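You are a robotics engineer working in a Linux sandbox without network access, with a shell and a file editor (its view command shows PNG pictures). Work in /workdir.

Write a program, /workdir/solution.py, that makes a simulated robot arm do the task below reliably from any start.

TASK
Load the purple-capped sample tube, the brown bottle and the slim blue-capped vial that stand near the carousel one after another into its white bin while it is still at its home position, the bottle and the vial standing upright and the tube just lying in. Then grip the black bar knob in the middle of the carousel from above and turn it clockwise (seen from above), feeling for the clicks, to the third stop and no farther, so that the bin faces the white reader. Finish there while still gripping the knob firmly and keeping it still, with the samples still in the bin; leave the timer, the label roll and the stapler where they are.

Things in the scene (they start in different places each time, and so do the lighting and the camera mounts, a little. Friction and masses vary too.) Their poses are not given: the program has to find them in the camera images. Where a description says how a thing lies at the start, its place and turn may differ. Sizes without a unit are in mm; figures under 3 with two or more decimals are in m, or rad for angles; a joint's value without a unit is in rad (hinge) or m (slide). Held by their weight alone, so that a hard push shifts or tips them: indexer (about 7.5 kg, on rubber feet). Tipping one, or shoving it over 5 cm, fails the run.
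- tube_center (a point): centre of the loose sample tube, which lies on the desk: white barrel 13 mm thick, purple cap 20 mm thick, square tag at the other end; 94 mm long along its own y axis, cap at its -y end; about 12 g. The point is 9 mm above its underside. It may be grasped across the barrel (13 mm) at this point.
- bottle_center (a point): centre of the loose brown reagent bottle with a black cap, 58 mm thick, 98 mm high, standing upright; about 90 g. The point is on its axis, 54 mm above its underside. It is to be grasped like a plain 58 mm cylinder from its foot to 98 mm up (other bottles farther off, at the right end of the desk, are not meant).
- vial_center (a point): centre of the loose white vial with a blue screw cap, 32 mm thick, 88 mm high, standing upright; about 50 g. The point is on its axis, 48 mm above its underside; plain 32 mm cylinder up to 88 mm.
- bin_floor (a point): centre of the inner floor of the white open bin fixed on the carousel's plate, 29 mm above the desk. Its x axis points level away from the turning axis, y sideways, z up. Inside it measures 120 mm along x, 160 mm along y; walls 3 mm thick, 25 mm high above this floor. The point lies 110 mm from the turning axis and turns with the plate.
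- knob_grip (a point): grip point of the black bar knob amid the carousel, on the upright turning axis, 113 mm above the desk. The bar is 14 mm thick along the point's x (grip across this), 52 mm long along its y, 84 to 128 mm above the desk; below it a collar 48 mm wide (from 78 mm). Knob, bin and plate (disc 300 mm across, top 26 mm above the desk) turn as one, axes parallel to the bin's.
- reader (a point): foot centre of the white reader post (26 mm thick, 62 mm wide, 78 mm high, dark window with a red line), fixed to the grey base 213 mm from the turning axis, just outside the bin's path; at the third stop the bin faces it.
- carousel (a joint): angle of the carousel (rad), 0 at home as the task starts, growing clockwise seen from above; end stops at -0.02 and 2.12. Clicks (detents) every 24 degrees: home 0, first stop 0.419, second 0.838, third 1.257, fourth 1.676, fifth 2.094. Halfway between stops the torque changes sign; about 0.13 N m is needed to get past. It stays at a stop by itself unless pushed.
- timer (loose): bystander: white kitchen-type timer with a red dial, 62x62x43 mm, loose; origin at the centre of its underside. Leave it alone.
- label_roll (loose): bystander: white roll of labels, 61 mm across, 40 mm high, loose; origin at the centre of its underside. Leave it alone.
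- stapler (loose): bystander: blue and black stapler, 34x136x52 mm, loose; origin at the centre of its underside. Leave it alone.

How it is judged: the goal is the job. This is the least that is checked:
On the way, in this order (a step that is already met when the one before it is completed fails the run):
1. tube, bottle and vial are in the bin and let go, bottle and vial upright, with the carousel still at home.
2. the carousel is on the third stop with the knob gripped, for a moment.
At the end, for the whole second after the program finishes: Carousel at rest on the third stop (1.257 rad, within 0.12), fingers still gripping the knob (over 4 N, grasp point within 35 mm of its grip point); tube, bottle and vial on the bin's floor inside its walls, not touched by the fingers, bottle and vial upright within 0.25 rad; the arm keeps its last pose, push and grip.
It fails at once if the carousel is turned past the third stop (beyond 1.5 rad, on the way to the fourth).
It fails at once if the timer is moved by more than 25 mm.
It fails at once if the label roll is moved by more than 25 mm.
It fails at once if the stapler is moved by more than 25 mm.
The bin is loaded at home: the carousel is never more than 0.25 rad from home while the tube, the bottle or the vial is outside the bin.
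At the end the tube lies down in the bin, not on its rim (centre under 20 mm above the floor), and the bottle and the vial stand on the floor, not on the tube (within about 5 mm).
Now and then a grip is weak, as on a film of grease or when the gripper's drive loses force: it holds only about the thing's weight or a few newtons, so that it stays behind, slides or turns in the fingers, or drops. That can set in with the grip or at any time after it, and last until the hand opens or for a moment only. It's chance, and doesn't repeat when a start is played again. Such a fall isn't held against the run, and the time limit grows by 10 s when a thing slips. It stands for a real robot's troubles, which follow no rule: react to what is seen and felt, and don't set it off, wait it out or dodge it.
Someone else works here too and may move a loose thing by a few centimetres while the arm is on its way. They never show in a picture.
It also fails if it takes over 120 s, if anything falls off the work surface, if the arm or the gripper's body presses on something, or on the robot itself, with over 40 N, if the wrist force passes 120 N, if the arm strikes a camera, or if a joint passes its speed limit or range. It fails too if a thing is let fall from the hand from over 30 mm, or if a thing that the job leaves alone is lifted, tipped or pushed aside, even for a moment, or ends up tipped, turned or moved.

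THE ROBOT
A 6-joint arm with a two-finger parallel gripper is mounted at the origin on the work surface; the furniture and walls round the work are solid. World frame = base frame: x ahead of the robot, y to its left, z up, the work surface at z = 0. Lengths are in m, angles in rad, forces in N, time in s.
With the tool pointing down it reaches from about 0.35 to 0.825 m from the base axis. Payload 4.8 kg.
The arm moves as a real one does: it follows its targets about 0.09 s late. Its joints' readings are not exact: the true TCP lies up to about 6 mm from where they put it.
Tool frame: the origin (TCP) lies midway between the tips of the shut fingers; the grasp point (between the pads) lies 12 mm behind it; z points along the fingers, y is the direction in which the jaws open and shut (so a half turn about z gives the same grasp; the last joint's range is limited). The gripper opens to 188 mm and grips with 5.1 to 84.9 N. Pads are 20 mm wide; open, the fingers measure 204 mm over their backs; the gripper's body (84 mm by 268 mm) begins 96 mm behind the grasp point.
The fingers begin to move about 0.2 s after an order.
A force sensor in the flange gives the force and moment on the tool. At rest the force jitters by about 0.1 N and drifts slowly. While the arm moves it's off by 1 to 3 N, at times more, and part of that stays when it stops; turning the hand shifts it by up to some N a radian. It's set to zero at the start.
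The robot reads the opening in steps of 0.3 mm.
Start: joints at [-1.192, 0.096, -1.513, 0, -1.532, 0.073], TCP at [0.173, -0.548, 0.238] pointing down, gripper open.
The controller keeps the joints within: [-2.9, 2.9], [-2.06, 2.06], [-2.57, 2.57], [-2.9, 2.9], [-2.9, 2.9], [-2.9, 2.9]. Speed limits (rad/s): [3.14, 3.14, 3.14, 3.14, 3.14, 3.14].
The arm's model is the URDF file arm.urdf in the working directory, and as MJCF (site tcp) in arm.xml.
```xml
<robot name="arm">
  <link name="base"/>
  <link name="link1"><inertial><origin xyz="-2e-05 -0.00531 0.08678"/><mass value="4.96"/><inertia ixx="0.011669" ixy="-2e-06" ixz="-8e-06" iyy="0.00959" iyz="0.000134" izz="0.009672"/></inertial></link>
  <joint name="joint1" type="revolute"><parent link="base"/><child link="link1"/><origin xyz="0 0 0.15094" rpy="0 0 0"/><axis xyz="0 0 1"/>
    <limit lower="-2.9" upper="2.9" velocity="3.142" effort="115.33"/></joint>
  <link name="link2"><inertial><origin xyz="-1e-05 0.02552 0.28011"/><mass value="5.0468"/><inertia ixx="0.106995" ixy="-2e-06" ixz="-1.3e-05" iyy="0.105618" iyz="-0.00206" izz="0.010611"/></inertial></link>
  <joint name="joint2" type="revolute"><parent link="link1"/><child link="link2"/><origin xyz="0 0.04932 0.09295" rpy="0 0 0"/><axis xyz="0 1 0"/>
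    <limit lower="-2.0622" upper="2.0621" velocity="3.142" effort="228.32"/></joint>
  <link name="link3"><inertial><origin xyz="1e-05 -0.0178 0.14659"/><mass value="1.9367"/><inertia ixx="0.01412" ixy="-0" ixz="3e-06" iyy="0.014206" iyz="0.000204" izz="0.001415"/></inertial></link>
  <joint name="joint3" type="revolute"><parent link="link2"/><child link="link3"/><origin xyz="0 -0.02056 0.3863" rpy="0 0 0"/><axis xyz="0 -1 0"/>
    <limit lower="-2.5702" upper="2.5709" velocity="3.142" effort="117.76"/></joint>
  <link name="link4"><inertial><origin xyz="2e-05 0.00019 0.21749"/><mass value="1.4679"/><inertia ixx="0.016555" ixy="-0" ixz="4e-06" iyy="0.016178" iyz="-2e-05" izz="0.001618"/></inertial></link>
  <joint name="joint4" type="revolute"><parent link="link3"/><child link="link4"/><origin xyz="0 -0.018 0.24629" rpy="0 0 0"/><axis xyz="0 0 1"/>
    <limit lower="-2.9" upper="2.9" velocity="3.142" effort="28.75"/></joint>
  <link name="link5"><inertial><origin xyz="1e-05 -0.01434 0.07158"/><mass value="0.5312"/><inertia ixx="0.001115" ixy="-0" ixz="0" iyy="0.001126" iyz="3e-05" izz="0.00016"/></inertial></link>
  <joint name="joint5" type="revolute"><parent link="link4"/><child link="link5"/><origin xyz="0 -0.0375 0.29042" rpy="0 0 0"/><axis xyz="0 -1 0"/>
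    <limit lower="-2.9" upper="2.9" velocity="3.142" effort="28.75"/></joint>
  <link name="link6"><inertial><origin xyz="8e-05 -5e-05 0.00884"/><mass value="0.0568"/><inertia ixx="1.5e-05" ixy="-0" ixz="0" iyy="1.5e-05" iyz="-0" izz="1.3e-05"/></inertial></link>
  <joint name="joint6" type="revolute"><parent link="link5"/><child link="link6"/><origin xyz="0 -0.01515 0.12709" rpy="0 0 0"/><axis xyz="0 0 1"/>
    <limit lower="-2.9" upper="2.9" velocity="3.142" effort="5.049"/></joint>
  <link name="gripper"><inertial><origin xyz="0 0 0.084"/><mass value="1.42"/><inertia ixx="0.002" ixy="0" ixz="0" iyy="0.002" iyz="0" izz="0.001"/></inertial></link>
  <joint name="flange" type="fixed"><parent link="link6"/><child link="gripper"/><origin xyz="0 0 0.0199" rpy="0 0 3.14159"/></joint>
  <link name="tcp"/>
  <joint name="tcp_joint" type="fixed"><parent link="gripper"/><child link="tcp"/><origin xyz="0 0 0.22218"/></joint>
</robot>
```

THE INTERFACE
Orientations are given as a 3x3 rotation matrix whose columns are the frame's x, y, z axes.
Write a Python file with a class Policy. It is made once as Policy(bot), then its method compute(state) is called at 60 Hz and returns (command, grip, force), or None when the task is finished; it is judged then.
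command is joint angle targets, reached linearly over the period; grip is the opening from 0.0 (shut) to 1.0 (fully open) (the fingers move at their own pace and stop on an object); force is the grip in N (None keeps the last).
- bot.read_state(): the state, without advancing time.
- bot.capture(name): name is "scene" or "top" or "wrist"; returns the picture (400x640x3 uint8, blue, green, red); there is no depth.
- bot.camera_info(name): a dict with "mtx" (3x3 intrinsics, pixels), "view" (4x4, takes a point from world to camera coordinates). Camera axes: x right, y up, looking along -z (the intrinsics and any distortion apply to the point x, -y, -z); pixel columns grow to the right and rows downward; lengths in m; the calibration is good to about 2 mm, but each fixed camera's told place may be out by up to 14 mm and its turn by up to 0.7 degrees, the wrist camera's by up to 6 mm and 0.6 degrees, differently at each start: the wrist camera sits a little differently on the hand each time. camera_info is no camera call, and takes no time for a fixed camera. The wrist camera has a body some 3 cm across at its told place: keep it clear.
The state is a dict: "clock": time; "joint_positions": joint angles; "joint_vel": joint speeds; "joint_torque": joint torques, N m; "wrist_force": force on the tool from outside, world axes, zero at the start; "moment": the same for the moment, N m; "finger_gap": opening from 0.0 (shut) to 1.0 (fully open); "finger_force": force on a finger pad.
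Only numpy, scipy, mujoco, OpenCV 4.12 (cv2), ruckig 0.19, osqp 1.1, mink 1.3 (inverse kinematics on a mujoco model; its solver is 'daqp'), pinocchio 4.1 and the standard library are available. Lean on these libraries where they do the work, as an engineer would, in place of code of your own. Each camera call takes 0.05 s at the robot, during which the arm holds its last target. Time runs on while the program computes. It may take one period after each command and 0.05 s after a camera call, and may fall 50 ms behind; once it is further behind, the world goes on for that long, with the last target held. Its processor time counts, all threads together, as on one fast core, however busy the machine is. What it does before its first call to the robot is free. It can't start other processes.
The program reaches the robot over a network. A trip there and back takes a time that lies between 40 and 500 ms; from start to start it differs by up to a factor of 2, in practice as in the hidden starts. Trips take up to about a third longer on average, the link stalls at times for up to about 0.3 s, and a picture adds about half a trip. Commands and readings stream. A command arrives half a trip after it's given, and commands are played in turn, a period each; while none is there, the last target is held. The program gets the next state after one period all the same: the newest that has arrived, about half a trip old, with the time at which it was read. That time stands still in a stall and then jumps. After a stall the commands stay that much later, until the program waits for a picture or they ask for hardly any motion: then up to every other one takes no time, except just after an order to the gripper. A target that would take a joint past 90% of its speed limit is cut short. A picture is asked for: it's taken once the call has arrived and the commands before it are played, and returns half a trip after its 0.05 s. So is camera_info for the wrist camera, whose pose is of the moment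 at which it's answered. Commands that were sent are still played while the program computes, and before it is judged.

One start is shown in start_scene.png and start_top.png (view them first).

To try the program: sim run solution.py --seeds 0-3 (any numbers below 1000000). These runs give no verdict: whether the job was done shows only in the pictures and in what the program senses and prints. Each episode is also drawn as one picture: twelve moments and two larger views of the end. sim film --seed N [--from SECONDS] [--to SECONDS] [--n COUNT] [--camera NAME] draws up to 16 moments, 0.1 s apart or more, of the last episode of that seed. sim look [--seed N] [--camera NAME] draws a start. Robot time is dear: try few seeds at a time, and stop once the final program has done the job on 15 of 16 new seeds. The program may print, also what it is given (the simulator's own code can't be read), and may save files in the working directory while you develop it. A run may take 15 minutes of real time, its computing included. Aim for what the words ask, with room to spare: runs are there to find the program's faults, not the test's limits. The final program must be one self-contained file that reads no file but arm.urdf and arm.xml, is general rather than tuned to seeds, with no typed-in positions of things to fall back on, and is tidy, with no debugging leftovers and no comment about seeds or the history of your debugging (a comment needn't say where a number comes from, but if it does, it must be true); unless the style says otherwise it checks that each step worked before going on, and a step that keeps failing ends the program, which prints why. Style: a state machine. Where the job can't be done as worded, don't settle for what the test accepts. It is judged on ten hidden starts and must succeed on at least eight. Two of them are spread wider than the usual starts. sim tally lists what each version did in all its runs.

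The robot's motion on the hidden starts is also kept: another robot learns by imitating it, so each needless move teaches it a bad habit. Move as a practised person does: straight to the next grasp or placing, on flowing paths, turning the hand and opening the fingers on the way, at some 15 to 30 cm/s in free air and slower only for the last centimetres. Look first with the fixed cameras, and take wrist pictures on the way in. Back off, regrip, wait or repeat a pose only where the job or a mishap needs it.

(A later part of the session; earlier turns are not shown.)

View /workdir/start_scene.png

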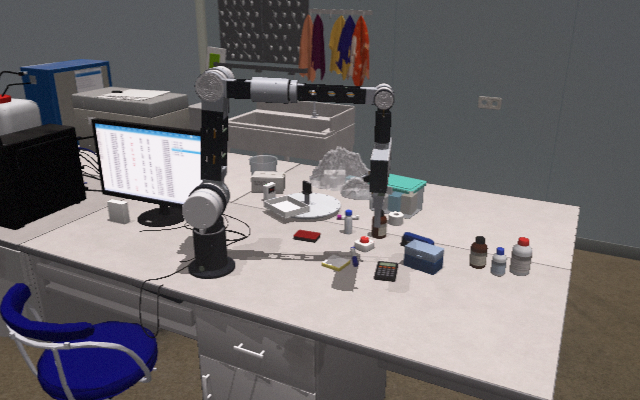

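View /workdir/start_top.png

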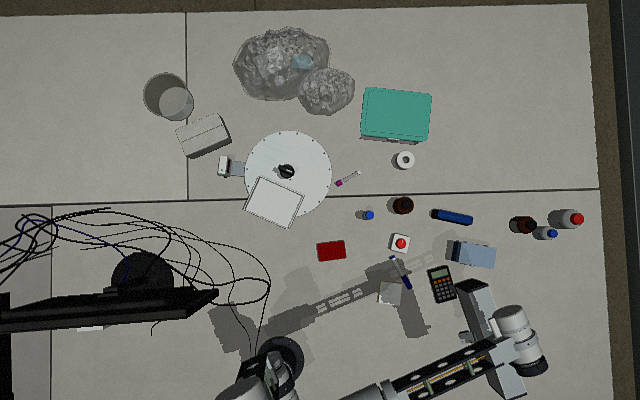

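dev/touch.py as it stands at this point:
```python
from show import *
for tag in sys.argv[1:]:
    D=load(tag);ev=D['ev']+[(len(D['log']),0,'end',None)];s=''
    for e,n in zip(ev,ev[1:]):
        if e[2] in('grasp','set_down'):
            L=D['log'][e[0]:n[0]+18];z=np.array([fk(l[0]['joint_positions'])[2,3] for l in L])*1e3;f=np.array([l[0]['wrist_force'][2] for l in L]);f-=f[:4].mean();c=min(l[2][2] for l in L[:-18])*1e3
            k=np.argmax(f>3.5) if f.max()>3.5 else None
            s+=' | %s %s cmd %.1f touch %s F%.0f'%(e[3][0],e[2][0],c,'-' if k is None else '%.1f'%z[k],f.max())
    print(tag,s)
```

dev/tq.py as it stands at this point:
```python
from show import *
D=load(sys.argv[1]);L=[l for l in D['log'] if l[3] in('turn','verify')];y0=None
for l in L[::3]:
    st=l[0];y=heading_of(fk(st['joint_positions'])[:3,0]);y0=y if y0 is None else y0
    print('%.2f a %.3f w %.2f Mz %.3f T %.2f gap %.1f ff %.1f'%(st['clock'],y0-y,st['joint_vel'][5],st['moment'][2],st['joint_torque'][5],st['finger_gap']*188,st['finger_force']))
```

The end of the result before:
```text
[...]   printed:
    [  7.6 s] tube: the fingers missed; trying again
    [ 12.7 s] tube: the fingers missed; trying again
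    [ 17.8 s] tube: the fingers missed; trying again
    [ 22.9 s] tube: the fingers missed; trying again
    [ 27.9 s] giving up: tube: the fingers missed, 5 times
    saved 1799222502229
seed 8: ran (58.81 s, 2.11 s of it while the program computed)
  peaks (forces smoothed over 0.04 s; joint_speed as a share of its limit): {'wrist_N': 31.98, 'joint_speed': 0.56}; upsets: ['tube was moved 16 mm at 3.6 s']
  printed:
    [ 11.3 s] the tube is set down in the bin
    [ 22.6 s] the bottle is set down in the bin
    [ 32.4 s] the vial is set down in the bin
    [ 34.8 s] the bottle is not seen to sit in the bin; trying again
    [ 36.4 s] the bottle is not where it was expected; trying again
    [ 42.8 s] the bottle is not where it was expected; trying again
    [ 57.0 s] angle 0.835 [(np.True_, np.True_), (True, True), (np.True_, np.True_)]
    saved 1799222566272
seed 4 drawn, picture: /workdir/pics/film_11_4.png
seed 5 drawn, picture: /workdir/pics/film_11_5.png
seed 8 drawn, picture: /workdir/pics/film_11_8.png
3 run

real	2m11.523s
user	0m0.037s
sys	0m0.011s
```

```bash
cd /workdir; python3 dev/show.py 5572; cp data/z.png data/za.png; python3 dev/show.py 2229; cp data/z.png data/zb.png; python3 dev/show.py 6272;python3 dev/show.py 2229 5 7.6 8 | cut -c1-120; python3 dev/touch.py 5572 6272; python3 dev/tq.py 5572
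```

View /workdir/data/z.png

View /workdir/data/zb.png

View /workdir/data/za.png

```text
0.0:survey 1.3:choose 1.3:approach 3.1:sight 3.7:grasp 5.6:carry 8.4:check_bin 9.0:set_down 10.7:choose 10.7:approach 13.3:sight 13.8:grasp 15.4:carry 19.0:check_bin 19.6:set_down 21.5:choose 21.5:approach 23.6:sight 24.2:grasp 25.7:carry 28.3:check_bin 28.9:set_down 30.8:choose 30.8:approach_knob 32.6:sight_knob 33.1:choose 33.1:approach 34.2:sight 34.9:choose 34.9:approach_knob 36.0:sight_knob 36.6:grip_knob 37.8:turn 42.0:verify
3.7 sight desk -4.2 [542.6  43.3] 144.7  t [ 442.3 -319.5    4.8] 0.83 b [ 430.8 -440.1   44.8] 0.03 v [ 577.7 -222.9   39.8] 0.05
9.0 check_bin desk -4.2 [553.1  39.7] 145.5  t [422.4  68.6 111.9] 0.51 b [ 441.4 -443.8   44.8] 0.00 v [ 588.2 -226.5   39.8] 0.00
13.8 sight desk -4.2 [553.1  39.7] 145.5  t [434.7  61.5  33.8] 0.00 b [ 443.6 -447.8   44.8] 0.72 v [ 588.2 -226.5   39.8] 0.00
19.6 check_bin desk -4.2 [554.6  40.3] 145.6  t [436.1  62.1  33.8] 0.12 b [499.6 124.7 134.1] 0.28 v [ 588.2 -226.5   39.8] 0.00
24.2 sight desk -4.2 [554.6  40.3] 145.6  t [436.1  62.1  33.8] 0.00 b [500.8 124.5  73.8] 0.00 v [ 589.4 -227.3   39.8] 0.96
28.9 check_bin desk -4.2 [553.5  40.5] 145.6  t [436.8  60.6  33.8] 0.70 b [499.7 124.6  73.8] 0.09 v [432.8 115.4 129.5] 0.28
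33.1 sight_knob desk -4.2 [553.5  40.4] 145.2  t [430.4  63.1  33.8] 0.42 b [500.2 124.9  73.8] 0.46 v [428.2 114.6  68.8] 0.85
34.9 sight desk -4.2 [553.5  40.4] 145.2  t [430.4  63.1  33.8] 0.38 b [504.6 123.3  73.8] 0.61 v [432.3 112.3  68.8] 0.91
36.6 sight_knob desk -4.2 [553.9  41.3] 145.3  t [430.8  63.8  33.8] 0.16 b [504.9 124.1  73.8] 0.16 v [425.4 115.6  68.8] 0.22
0.0:survey 1.5:choose 1.5:approach 3.8:sight 4.4:grasp 7.6:approach 8.7:sight 9.3:grasp 12.7:approach 13.9:sight 14.5:grasp 17.8:approach 19.0:sight 19.5:grasp 22.9:approach 24.1:sight 24.7:grasp
4.4 sight desk 6.0 [586.7 -73.9] 147.3  t [ 582.4 -301.2   15. ] 0.67 b [ 355.2 -304.6   55. ] 0.00 v [ 476.3 -437.7   50. ] 0.00
9.3 sight desk 6.0 [586.7 -73.9] 147.3  t [ 596.4 -311.3   15. ] 0.40 b [ 355.2 -304.6   55. ] 0.00 v [ 476.3 -437.7   50. ] 0.00
14.5 sight desk 6.0 [586.7 -73.9] 147.3  t [ 598.8 -312.8   15. ] 0.43 b [ 355.2 -304.6   55. ] 0.00 v [ 476.3 -437.7   50. ] 0.00
19.5 sight desk 6.0 [586.7 -73.9] 147.3  t [ 601.2 -314.2   15. ] 0.41 b [ 355.2 -304.6   55. ] 0.00 v [ 476.3 -437.7   50. ] 0.00
24.7 sight desk 6.0 [586.7 -73.9] 147.3  t [ 603.6 -315.5   15. ] 0.43 b [ 355.2 -304.6   55. ] 0.00 v [ 476.3 -437.7   50. ] 0.00
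0.0:survey 1.4:choose 1.4:approach 3.7:sight 4.4:grasp 6.5:carry 9.1:check_bin 9.7:set_down 11.3:choose 11.3:approach 13.9:sight 14.6:grasp 16.1:carry 19.8:check_bin 20.5:set_down 22.6:choose 22.6:approach 24.7:sight 25.4:grasp 27.1:carry 29.6:check_bin 30.2:set_down 32.4:choose 32.4:approach_knob 34.2:sight_knob 34.8:choose 34.8:approach 35.8:sight 36.4:search 38.8:approach 42.1:sight 42.8:search 45.1:approach 48.2:sight 48.9:choose 48.9:approach_knob 50.0:sight_knob 50.7:grip_knob 52.1:turn 56.3:verify
4.4 sight desk -6.0 [574.4  -7.2] 154.0  t [ 617.5 -318.1    3. ] 0.76 b [ 493.6 -520.3   43. ] 0.00 v [ 440.9 -295.2   38. ] 0.00
9.7 check_bin desk -6.0 [574.1  -0.1] 154.6  t [454.8  -0.4 111.4] 0.59 b [ 493.3 -513.3   43. ] 0.00 v [ 440.6 -288.2   38. ] 0.00
14.6 sight desk -6.0 [574.1  -0.1] 154.6  t [453.7   2.7  32. ] 0.00 b [ 495.  -509.3   43. ] 0.67 v [ 440.6 -288.2   38. ] 0.00
20.5 check_bin desk -6.0 [575.3   0.3] 154.7  t [448.7  -0.1  32. ] 0.32 b [508.4  75.1 131.9] 0.25 v [ 440.6 -288.2   38. ] 0.00
25.4 sight desk -6.0 [575.3   0.3] 154.7  t [448.7  -0.1  32. ] 0.00 b [508.8  74.9  72. ] 0.00 v [ 440.5 -285.9   38. ] 0.85
30.2 check_bin desk -6.0 [575.3   0.4] 154.6  t [453.4  -1.9  32. ] 0.66 b [508.9  75.2  72. ] 0.14 v [445.   55.2 126.1] 0.02
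34.8 sight_knob desk -6.0 [575.1   0.9] 154.7  t [445.    0.4  32. ] 0.36 b [508.7  75.5  72. ] 0.38 v [438.   53.2  67. ] 0.76
36.4 sight desk -6.0 [575.1   0.9] 154.7  t [445.    0.4  32. ] 0.05 b [508.7  75.5  72. ] 0.11 v [438.   53.2  67. ] 0.27
38.8 search desk -6.0 [575.1   0.9] 154.7  t [445.    0.4  32. ] 0.26 b [ 260.2 -556.6   43. ] 0.51 v [438.   53.2  67. ] 0.23
42.8 sight desk -6.0 [575.1   0.9] 154.7  t [445.    0.4  32. ] 0.00 b [ 260.2 -556.6   43. ] 0.15 v [438.   53.2  67. ] 0.00
45.1 search desk -6.0 [575.1   0.9] 154.7  t [445.    0.4  32. ] 0.29 b [511.3  69.2  72. ] 0.82 v [438.   53.2  67. ] 0.25
48.9 sight desk -6.0 [575.1   0.9] 154.7  t [445.    0.4  32. ] 0.13 b [516.3  84.5  72. ] 0.05 v [441.2  50.7  67. ] 0.60
50.7 sight_knob desk -6.0 [575.3   0.4] 154.5  t [445.2   0.3  32. ] 0.17 b [516.7  84.2  72. ] 0.08 v [433.9  52.4  67. ] 0.13
5.12 grasp [ 578.7 -310.6   53. ] [ 577.3 -304.2   71.1] F [ 3.3 -0.2  0.3] M [  1.8 -10.   -0.2] g 28.0 30.4 0.0
5.23 grasp [ 578.7 -310.6   35.2] [ 576.8 -306.9   71.1] F [1.6 0.  0.1] M [9.8 6.9 0.2] g 28.0 28.2 0.0
5.40 grasp [ 578.7 -310.6   21.5] [ 577.6 -309.9   65.6] F [1.1 0.3 0.5] M [12.  13.3  2.4] g 28.0 27.9 0.0
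5.47 grasp [ 578.7 -310.6   12.3] [ 577.9 -310.2   58.9] F [-0.2  0.7 -0.1] M [17.5 29.1 -1.1] g 28.0 27.9 0.0
5.67 grasp [ 578.7 -310.6    7.5] [ 579.2 -310.7   37.5] F [ 1.6 -0.4  0.3] M [10.8 11.3  1.3] g 28.0 27.9 0.0
5.78 grasp [ 578.7 -310.6    6.7] [ 578.6 -310.5   24.3] F [1.3 0.  0.3] M [14.8 15.4 -0.8] g 0.0 27.9 0.0
5.88 grasp [ 578.7 -310.6    6.7] [ 578.6 -310.5   16. ] F [1.3 0.2 0.1] M [15.4 13.5  2.5] g 0.0 27.9 0.0
6.00 grasp [ 578.7 -310.6    6.7] [ 578.6 -310.5    9.8] F [ 1.4 -0.1 -0. ] M [15.2 12.9  3.7] g 0.0 27.9 0.0
6.17 grasp [ 578.7 -310.6    6.7] [ 578.7 -310.6    7. ] F [ 1.3 -0.2 -0.1] M [13.3 14.8  0. ] g 0.0 27.9 0.0
6.29 grasp [ 578.7 -310.6    6.7] [ 578.8 -310.6    7. ] F [ 1.3 -0.1 -0.3] M [12.5 14.4  0.5] g 0.0 26.9 0.0
6.44 grasp [ 578.7 -310.6    6.7] [ 579.3 -310.9    7.7] F [0.3 1.3 7.6] M [20.6 12.6  4.3] g 0.0 4.8 9.8
6.59 grasp [ 578.7 -310.6    6.7] [ 580.  -311.5    8.5] F [ 0.3  1.7 13.1] M [12.3 -8.5  2.8] g 0.0 2.2 11.3
6.70 grasp [ 578.7 -310.6    6.7] [ 580.  -311.5    8.5] F [ 0.5  1.7 12.8] M [12.7 -8.7  5.2] g 0.0 2.2 11.3
6.85 grasp [ 578.7 -310.6    6.7] [ 580.  -311.5    8.5] F [ 0.7  1.7 12.8] M [13.9 -7.9  3.6] g 0.0 2.2 11.3
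7.00 grasp [ 578.7 -310.6    6.7] [ 580.  -311.5    8.4] F [ 0.5  1.6 12.9] M [14.1 -8.4  3.3] g 28.0 2.2 11.3
7.13 grasp [ 578.7 -310.6    6.7] [ 580.  -311.5    8.5] F [ 0.2  1.4 12.8] M [13.4 -9.1  2.7] g 28.0 2.2 11.3
7.25 grasp [ 578.7 -310.6    6.7] [ 580.  -311.5    8.5] F [ 0.4  1.3 13.3] M [12.9 -7.1  2. ] g 28.0 2.2 11.3
7.39 grasp [ 578.7 -310.6    6.7] [ 580.  -311.5    8.5] F [ 0.4  1.6 12.4] M [13.5 -8.7  3.9] g 28.0 2.2 11.3
7.53 grasp [ 578.7 -310.6    6.7] [ 579.1 -311.2    7.2] F [-2.1  1.7  1.4] M [30.5 46.2  2.7] g 28.0 15.5 0.2
5572  | t g cmd -5.7 touch -3.8 F14 | t s cmd 29.2 touch - F2 | b g cmd 49.3 touch - F3 | b s cmd 77.7 touch 80.1 F10 | v g cmd 49.3 touch - F2 | v s cmd 78.8 touch 83.4 F16
6272  | t g cmd -4.2 touch -1.3 F12 | t s cmd 30.6 touch 31.3 F4 | b g cmd 47.5 touch - F2 | b s cmd 75.6 touch 78.6 F13 | v g cmd 47.5 touch - F2 | v s cmd 75.5 touch 78.5 F13
37.77 a 0.000 w -0.03 Mz 0.071 T 0.16 gap 13.6 ff 75.0
37.83 a -0.000 w -0.02 Mz 0.074 T 0.15 gap 13.6 ff 75.0
37.88 a -0.000 w 0.02 Mz 0.047 T 0.17 gap 13.6 ff 75.0
37.92 a -0.000 w 0.00 Mz 0.065 T 0.05 gap 13.6 ff 75.0
37.97 a -0.000 w -0.00 Mz 0.067 T 0.16 gap 13.6 ff 75.0
38.02 a -0.000 w -0.00 Mz 0.051 T 0.13 gap 13.6 ff 75.0
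38.07 a -0.000 w -0.00 Mz 0.054 T 0.14 gap 13.6 ff 75.0
38.12 a -0.000 w -0.00 Mz 0.065 T 0.05 gap 13.6 ff 75.0
38.17 a -0.000 w 0.00 Mz 0.061 T 0.15 gap 13.6 ff 75.0
38.23 a -0.000 w -0.00 Mz 0.060 T 0.09 gap 13.6 ff 75.0
38.27 a -0.000 w 0.00 Mz 0.067 T 0.12 gap 13.6 ff 75.0
38.32 a 0.002 w 0.10 Mz 0.177 T 0.25 gap 13.6 ff 75.0
38.37 a 0.009 w 0.17 Mz 0.354 T 0.50 gap 13.6 ff 75.1
38.42 a 0.021 w 0.25 Mz 0.562 T 0.78 gap 13.6 ff 75.1
38.48 a 0.035 w 0.31 Mz 0.709 T 0.92 gap 13.6 ff 75.3
38.50 a 0.043 w 0.33 Mz 0.793 T 0.91 gap 13.6 ff 75.3
38.55 a 0.061 w 0.38 Mz 0.842 T 1.09 gap 13.6 ff 75.4
38.60 a 0.081 w 0.39 Mz 0.848 T 1.10 gap 13.6 ff 75.4
38.64 a 0.097 w 0.38 Mz 0.892 T 1.22 gap 13.6 ff 75.4
38.69 a 0.116 w 0.38 Mz 0.997 T 1.31 gap 13.6 ff 75.5
38.77 a 0.145 w 0.39 Mz 1.057 T 1.41 gap 13.6 ff 75.6
38.82 a 0.165 w 0.40 Mz 1.076 T 1.37 gap 13.6 ff 75.6
38.83 a 0.171 w 0.40 Mz 1.075 T 1.43 gap 13.6 ff 75.6
38.92 a 0.208 w 0.40 Mz 1.065 T 1.42 gap 13.6 ff 75.6
38.96 a 0.222 w 0.41 Mz 1.045 T 1.36 gap 13.6 ff 75.5
39.01 a 0.242 w 0.41 Mz 1.013 T 1.25 gap 13.6 ff 75.5
39.08 a 0.269 w 0.41 Mz 0.961 T 1.19 gap 13.6 ff 75.4
39.12 a 0.289 w 0.41 Mz 0.925 T 1.22 gap 13.6 ff 75.4
39.17 a 0.306 w 0.40 Mz 0.900 T 1.23 gap 13.6 ff 75.4
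39.22 a 0.327 w 0.40 Mz 0.886 T 1.14 gap 13.6 ff 75.3
39.26 a 0.343 w 0.40 Mz 0.866 T 1.13 gap 13.6 ff 75.3
39.31 a 0.363 w 0.40 Mz 0.874 T 1.17 gap 13.6 ff 75.3
39.36 a 0.383 w 0.40 Mz 0.870 T 1.16 gap 13.6 ff 75.3
39.42 a 0.406 w 0.40 Mz 0.898 T 1.25 gap 13.6 ff 75.3
39.47 a 0.426 w 0.39 Mz 0.920 T 1.11 gap 13.6 ff 75.4
39.51 a 0.441 w 0.37 Mz 0.912 T 1.17 gap 13.6 ff 75.3
39.56 a 0.460 w 0.38 Mz 0.929 T 1.20 gap 13.6 ff 75.4
39.62 a 0.482 w 0.39 Mz 0.998 T 1.31 gap 13.6 ff 75.4
39.67 a 0.502 w 0.39 Mz 1.017 T 1.33 gap 13.6 ff 75.5
39.68 a 0.508 w 0.39 Mz 1.029 T 1.31 gap 13.6 ff 75.5
39.73 a 0.525 w 0.39 Mz 1.053 T 1.37 gap 13.6 ff 75.5
39.77 a 0.544 w 0.40 Mz 1.067 T 1.41 gap 13.6 ff 75.5
39.83 a 0.564 w 0.40 Mz 1.090 T 1.37 gap 13.6 ff 75.5
39.88 a 0.584 w 0.40 Mz 1.089 T 1.46 gap 13.6 ff 75.5
39.97 a 0.621 w 0.41 Mz 1.065 T 1.33 gap 13.6 ff 75.5
40.02 a 0.645 w 0.41 Mz 1.038 T 1.32 gap 13.6 ff 75.5
40.08 a 0.665 w 0.41 Mz 0.982 T 1.30 gap 13.6 ff 75.4
40.11 a 0.679 w 0.41 Mz 0.976 T 1.24 gap 13.6 ff 75.4
40.13 a 0.689 w 0.41 Mz 0.949 T 1.32 gap 13.6 ff 75.4
40.18 a 0.709 w 0.41 Mz 0.916 T 1.13 gap 13.6 ff 75.4
40.19 a 0.712 w 0.41 Mz 0.919 T 1.18 gap 13.6 ff 75.4
40.33 a 0.766 w 0.40 Mz 0.856 T 1.09 gap 13.6 ff 75.3
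40.33 a 0.770 w 0.40 Mz 0.864 T 1.21 gap 13.6 ff 75.3
40.38 a 0.790 w 0.40 Mz 0.866 T 1.17 gap 13.6 ff 75.3
40.45 a 0.814 w 0.31 Mz 0.758 T 0.96 gap 13.6 ff 75.3
40.50 a 0.829 w 0.34 Mz 0.748 T 1.00 gap 13.6 ff 75.2
40.58 a 0.855 w 0.36 Mz 0.830 T 1.09 gap 13.6 ff 75.3
40.62 a 0.873 w 0.38 Mz 0.896 T 1.14 gap 13.6 ff 75.4
40.67 a 0.889 w 0.38 Mz 0.947 T 1.28 gap 13.6 ff 75.4
40.72 a 0.909 w 0.39 Mz 0.998 T 1.32 gap 13.6 ff 75.5
40.75 a 0.922 w 0.39 Mz 1.016 T 1.29 gap 13.6 ff 75.5
40.77 a 0.928 w 0.39 Mz 1.020 T 1.37 gap 13.6 ff 75.5
40.82 a 0.948 w 0.40 Mz 1.059 T 1.34 gap 13.6 ff 75.6
40.89 a 0.978 w 0.40 Mz 1.074 T 1.39 gap 13.6 ff 75.6
40.94 a 0.997 w 0.40 Mz 1.060 T 1.35 gap 13.6 ff 75.6
40.99 a 1.017 w 0.40 Mz 1.060 T 1.34 gap 13.6 ff 75.6
41.04 a 1.038 w 0.40 Mz 1.037 T 1.44 gap 13.6 ff 75.6
41.10 a 1.061 w 0.41 Mz 1.011 T 1.32 gap 13.6 ff 75.6
41.15 a 1.081 w 0.41 Mz 0.975 T 1.29 gap 13.6 ff 75.6
41.20 a 1.102 w 0.41 Mz 0.948 T 1.27 gap 13.6 ff 75.5
41.25 a 1.122 w 0.41 Mz 0.910 T 1.22 gap 13.6 ff 75.5
41.28 a 1.136 w 0.40 Mz 0.885 T 1.13 gap 13.6 ff 75.5
41.33 a 1.155 w 0.39 Mz 0.851 T 0.97 gap 13.6 ff 75.5
41.38 a 1.174 w 0.36 Mz 0.797 T 1.09 gap 13.6 ff 75.4
41.48 a 1.205 w 0.31 Mz 0.676 T 0.95 gap 13.6 ff 75.4
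41.52 a 1.219 w 0.26 Mz 0.611 T 0.80 gap 13.6 ff 75.3
41.58 a 1.231 w 0.21 Mz 0.516 T 0.80 gap 13.6 ff 75.3
41.62 a 1.240 w 0.15 Mz 0.425 T 0.67 gap 13.6 ff 75.3
41.67 a 1.246 w 0.09 Mz 0.309 T 0.46 gap 13.6 ff 75.2
41.72 a 1.249 w 0.06 Mz 0.220 T 0.32 gap 13.6 ff 75.2
41.72 a 1.249 w 0.06 Mz 0.220 T 0.32 gap 13.6 ff 75.2
41.77 a 1.251 w 0.03 Mz 0.129 T 0.26 gap 13.6 ff 75.2
41.82 a 1.252 w 0.01 Mz 0.089 T 0.19 gap 13.6 ff 75.2
41.92 a 1.253 w 0.00 Mz 0.050 T 0.09 gap 13.6 ff 75.2
41.96 a 1.253 w 0.00 Mz 0.025 T 0.03 gap 13.6 ff 75.2
42.01 a 1.253 w 0.00 Mz 0.028 T 0.12 gap 13.6 ff 75.2
42.03 a 1.253 w -0.00 Mz 0.022 T 0.21 gap 13.6 ff 75.2
```

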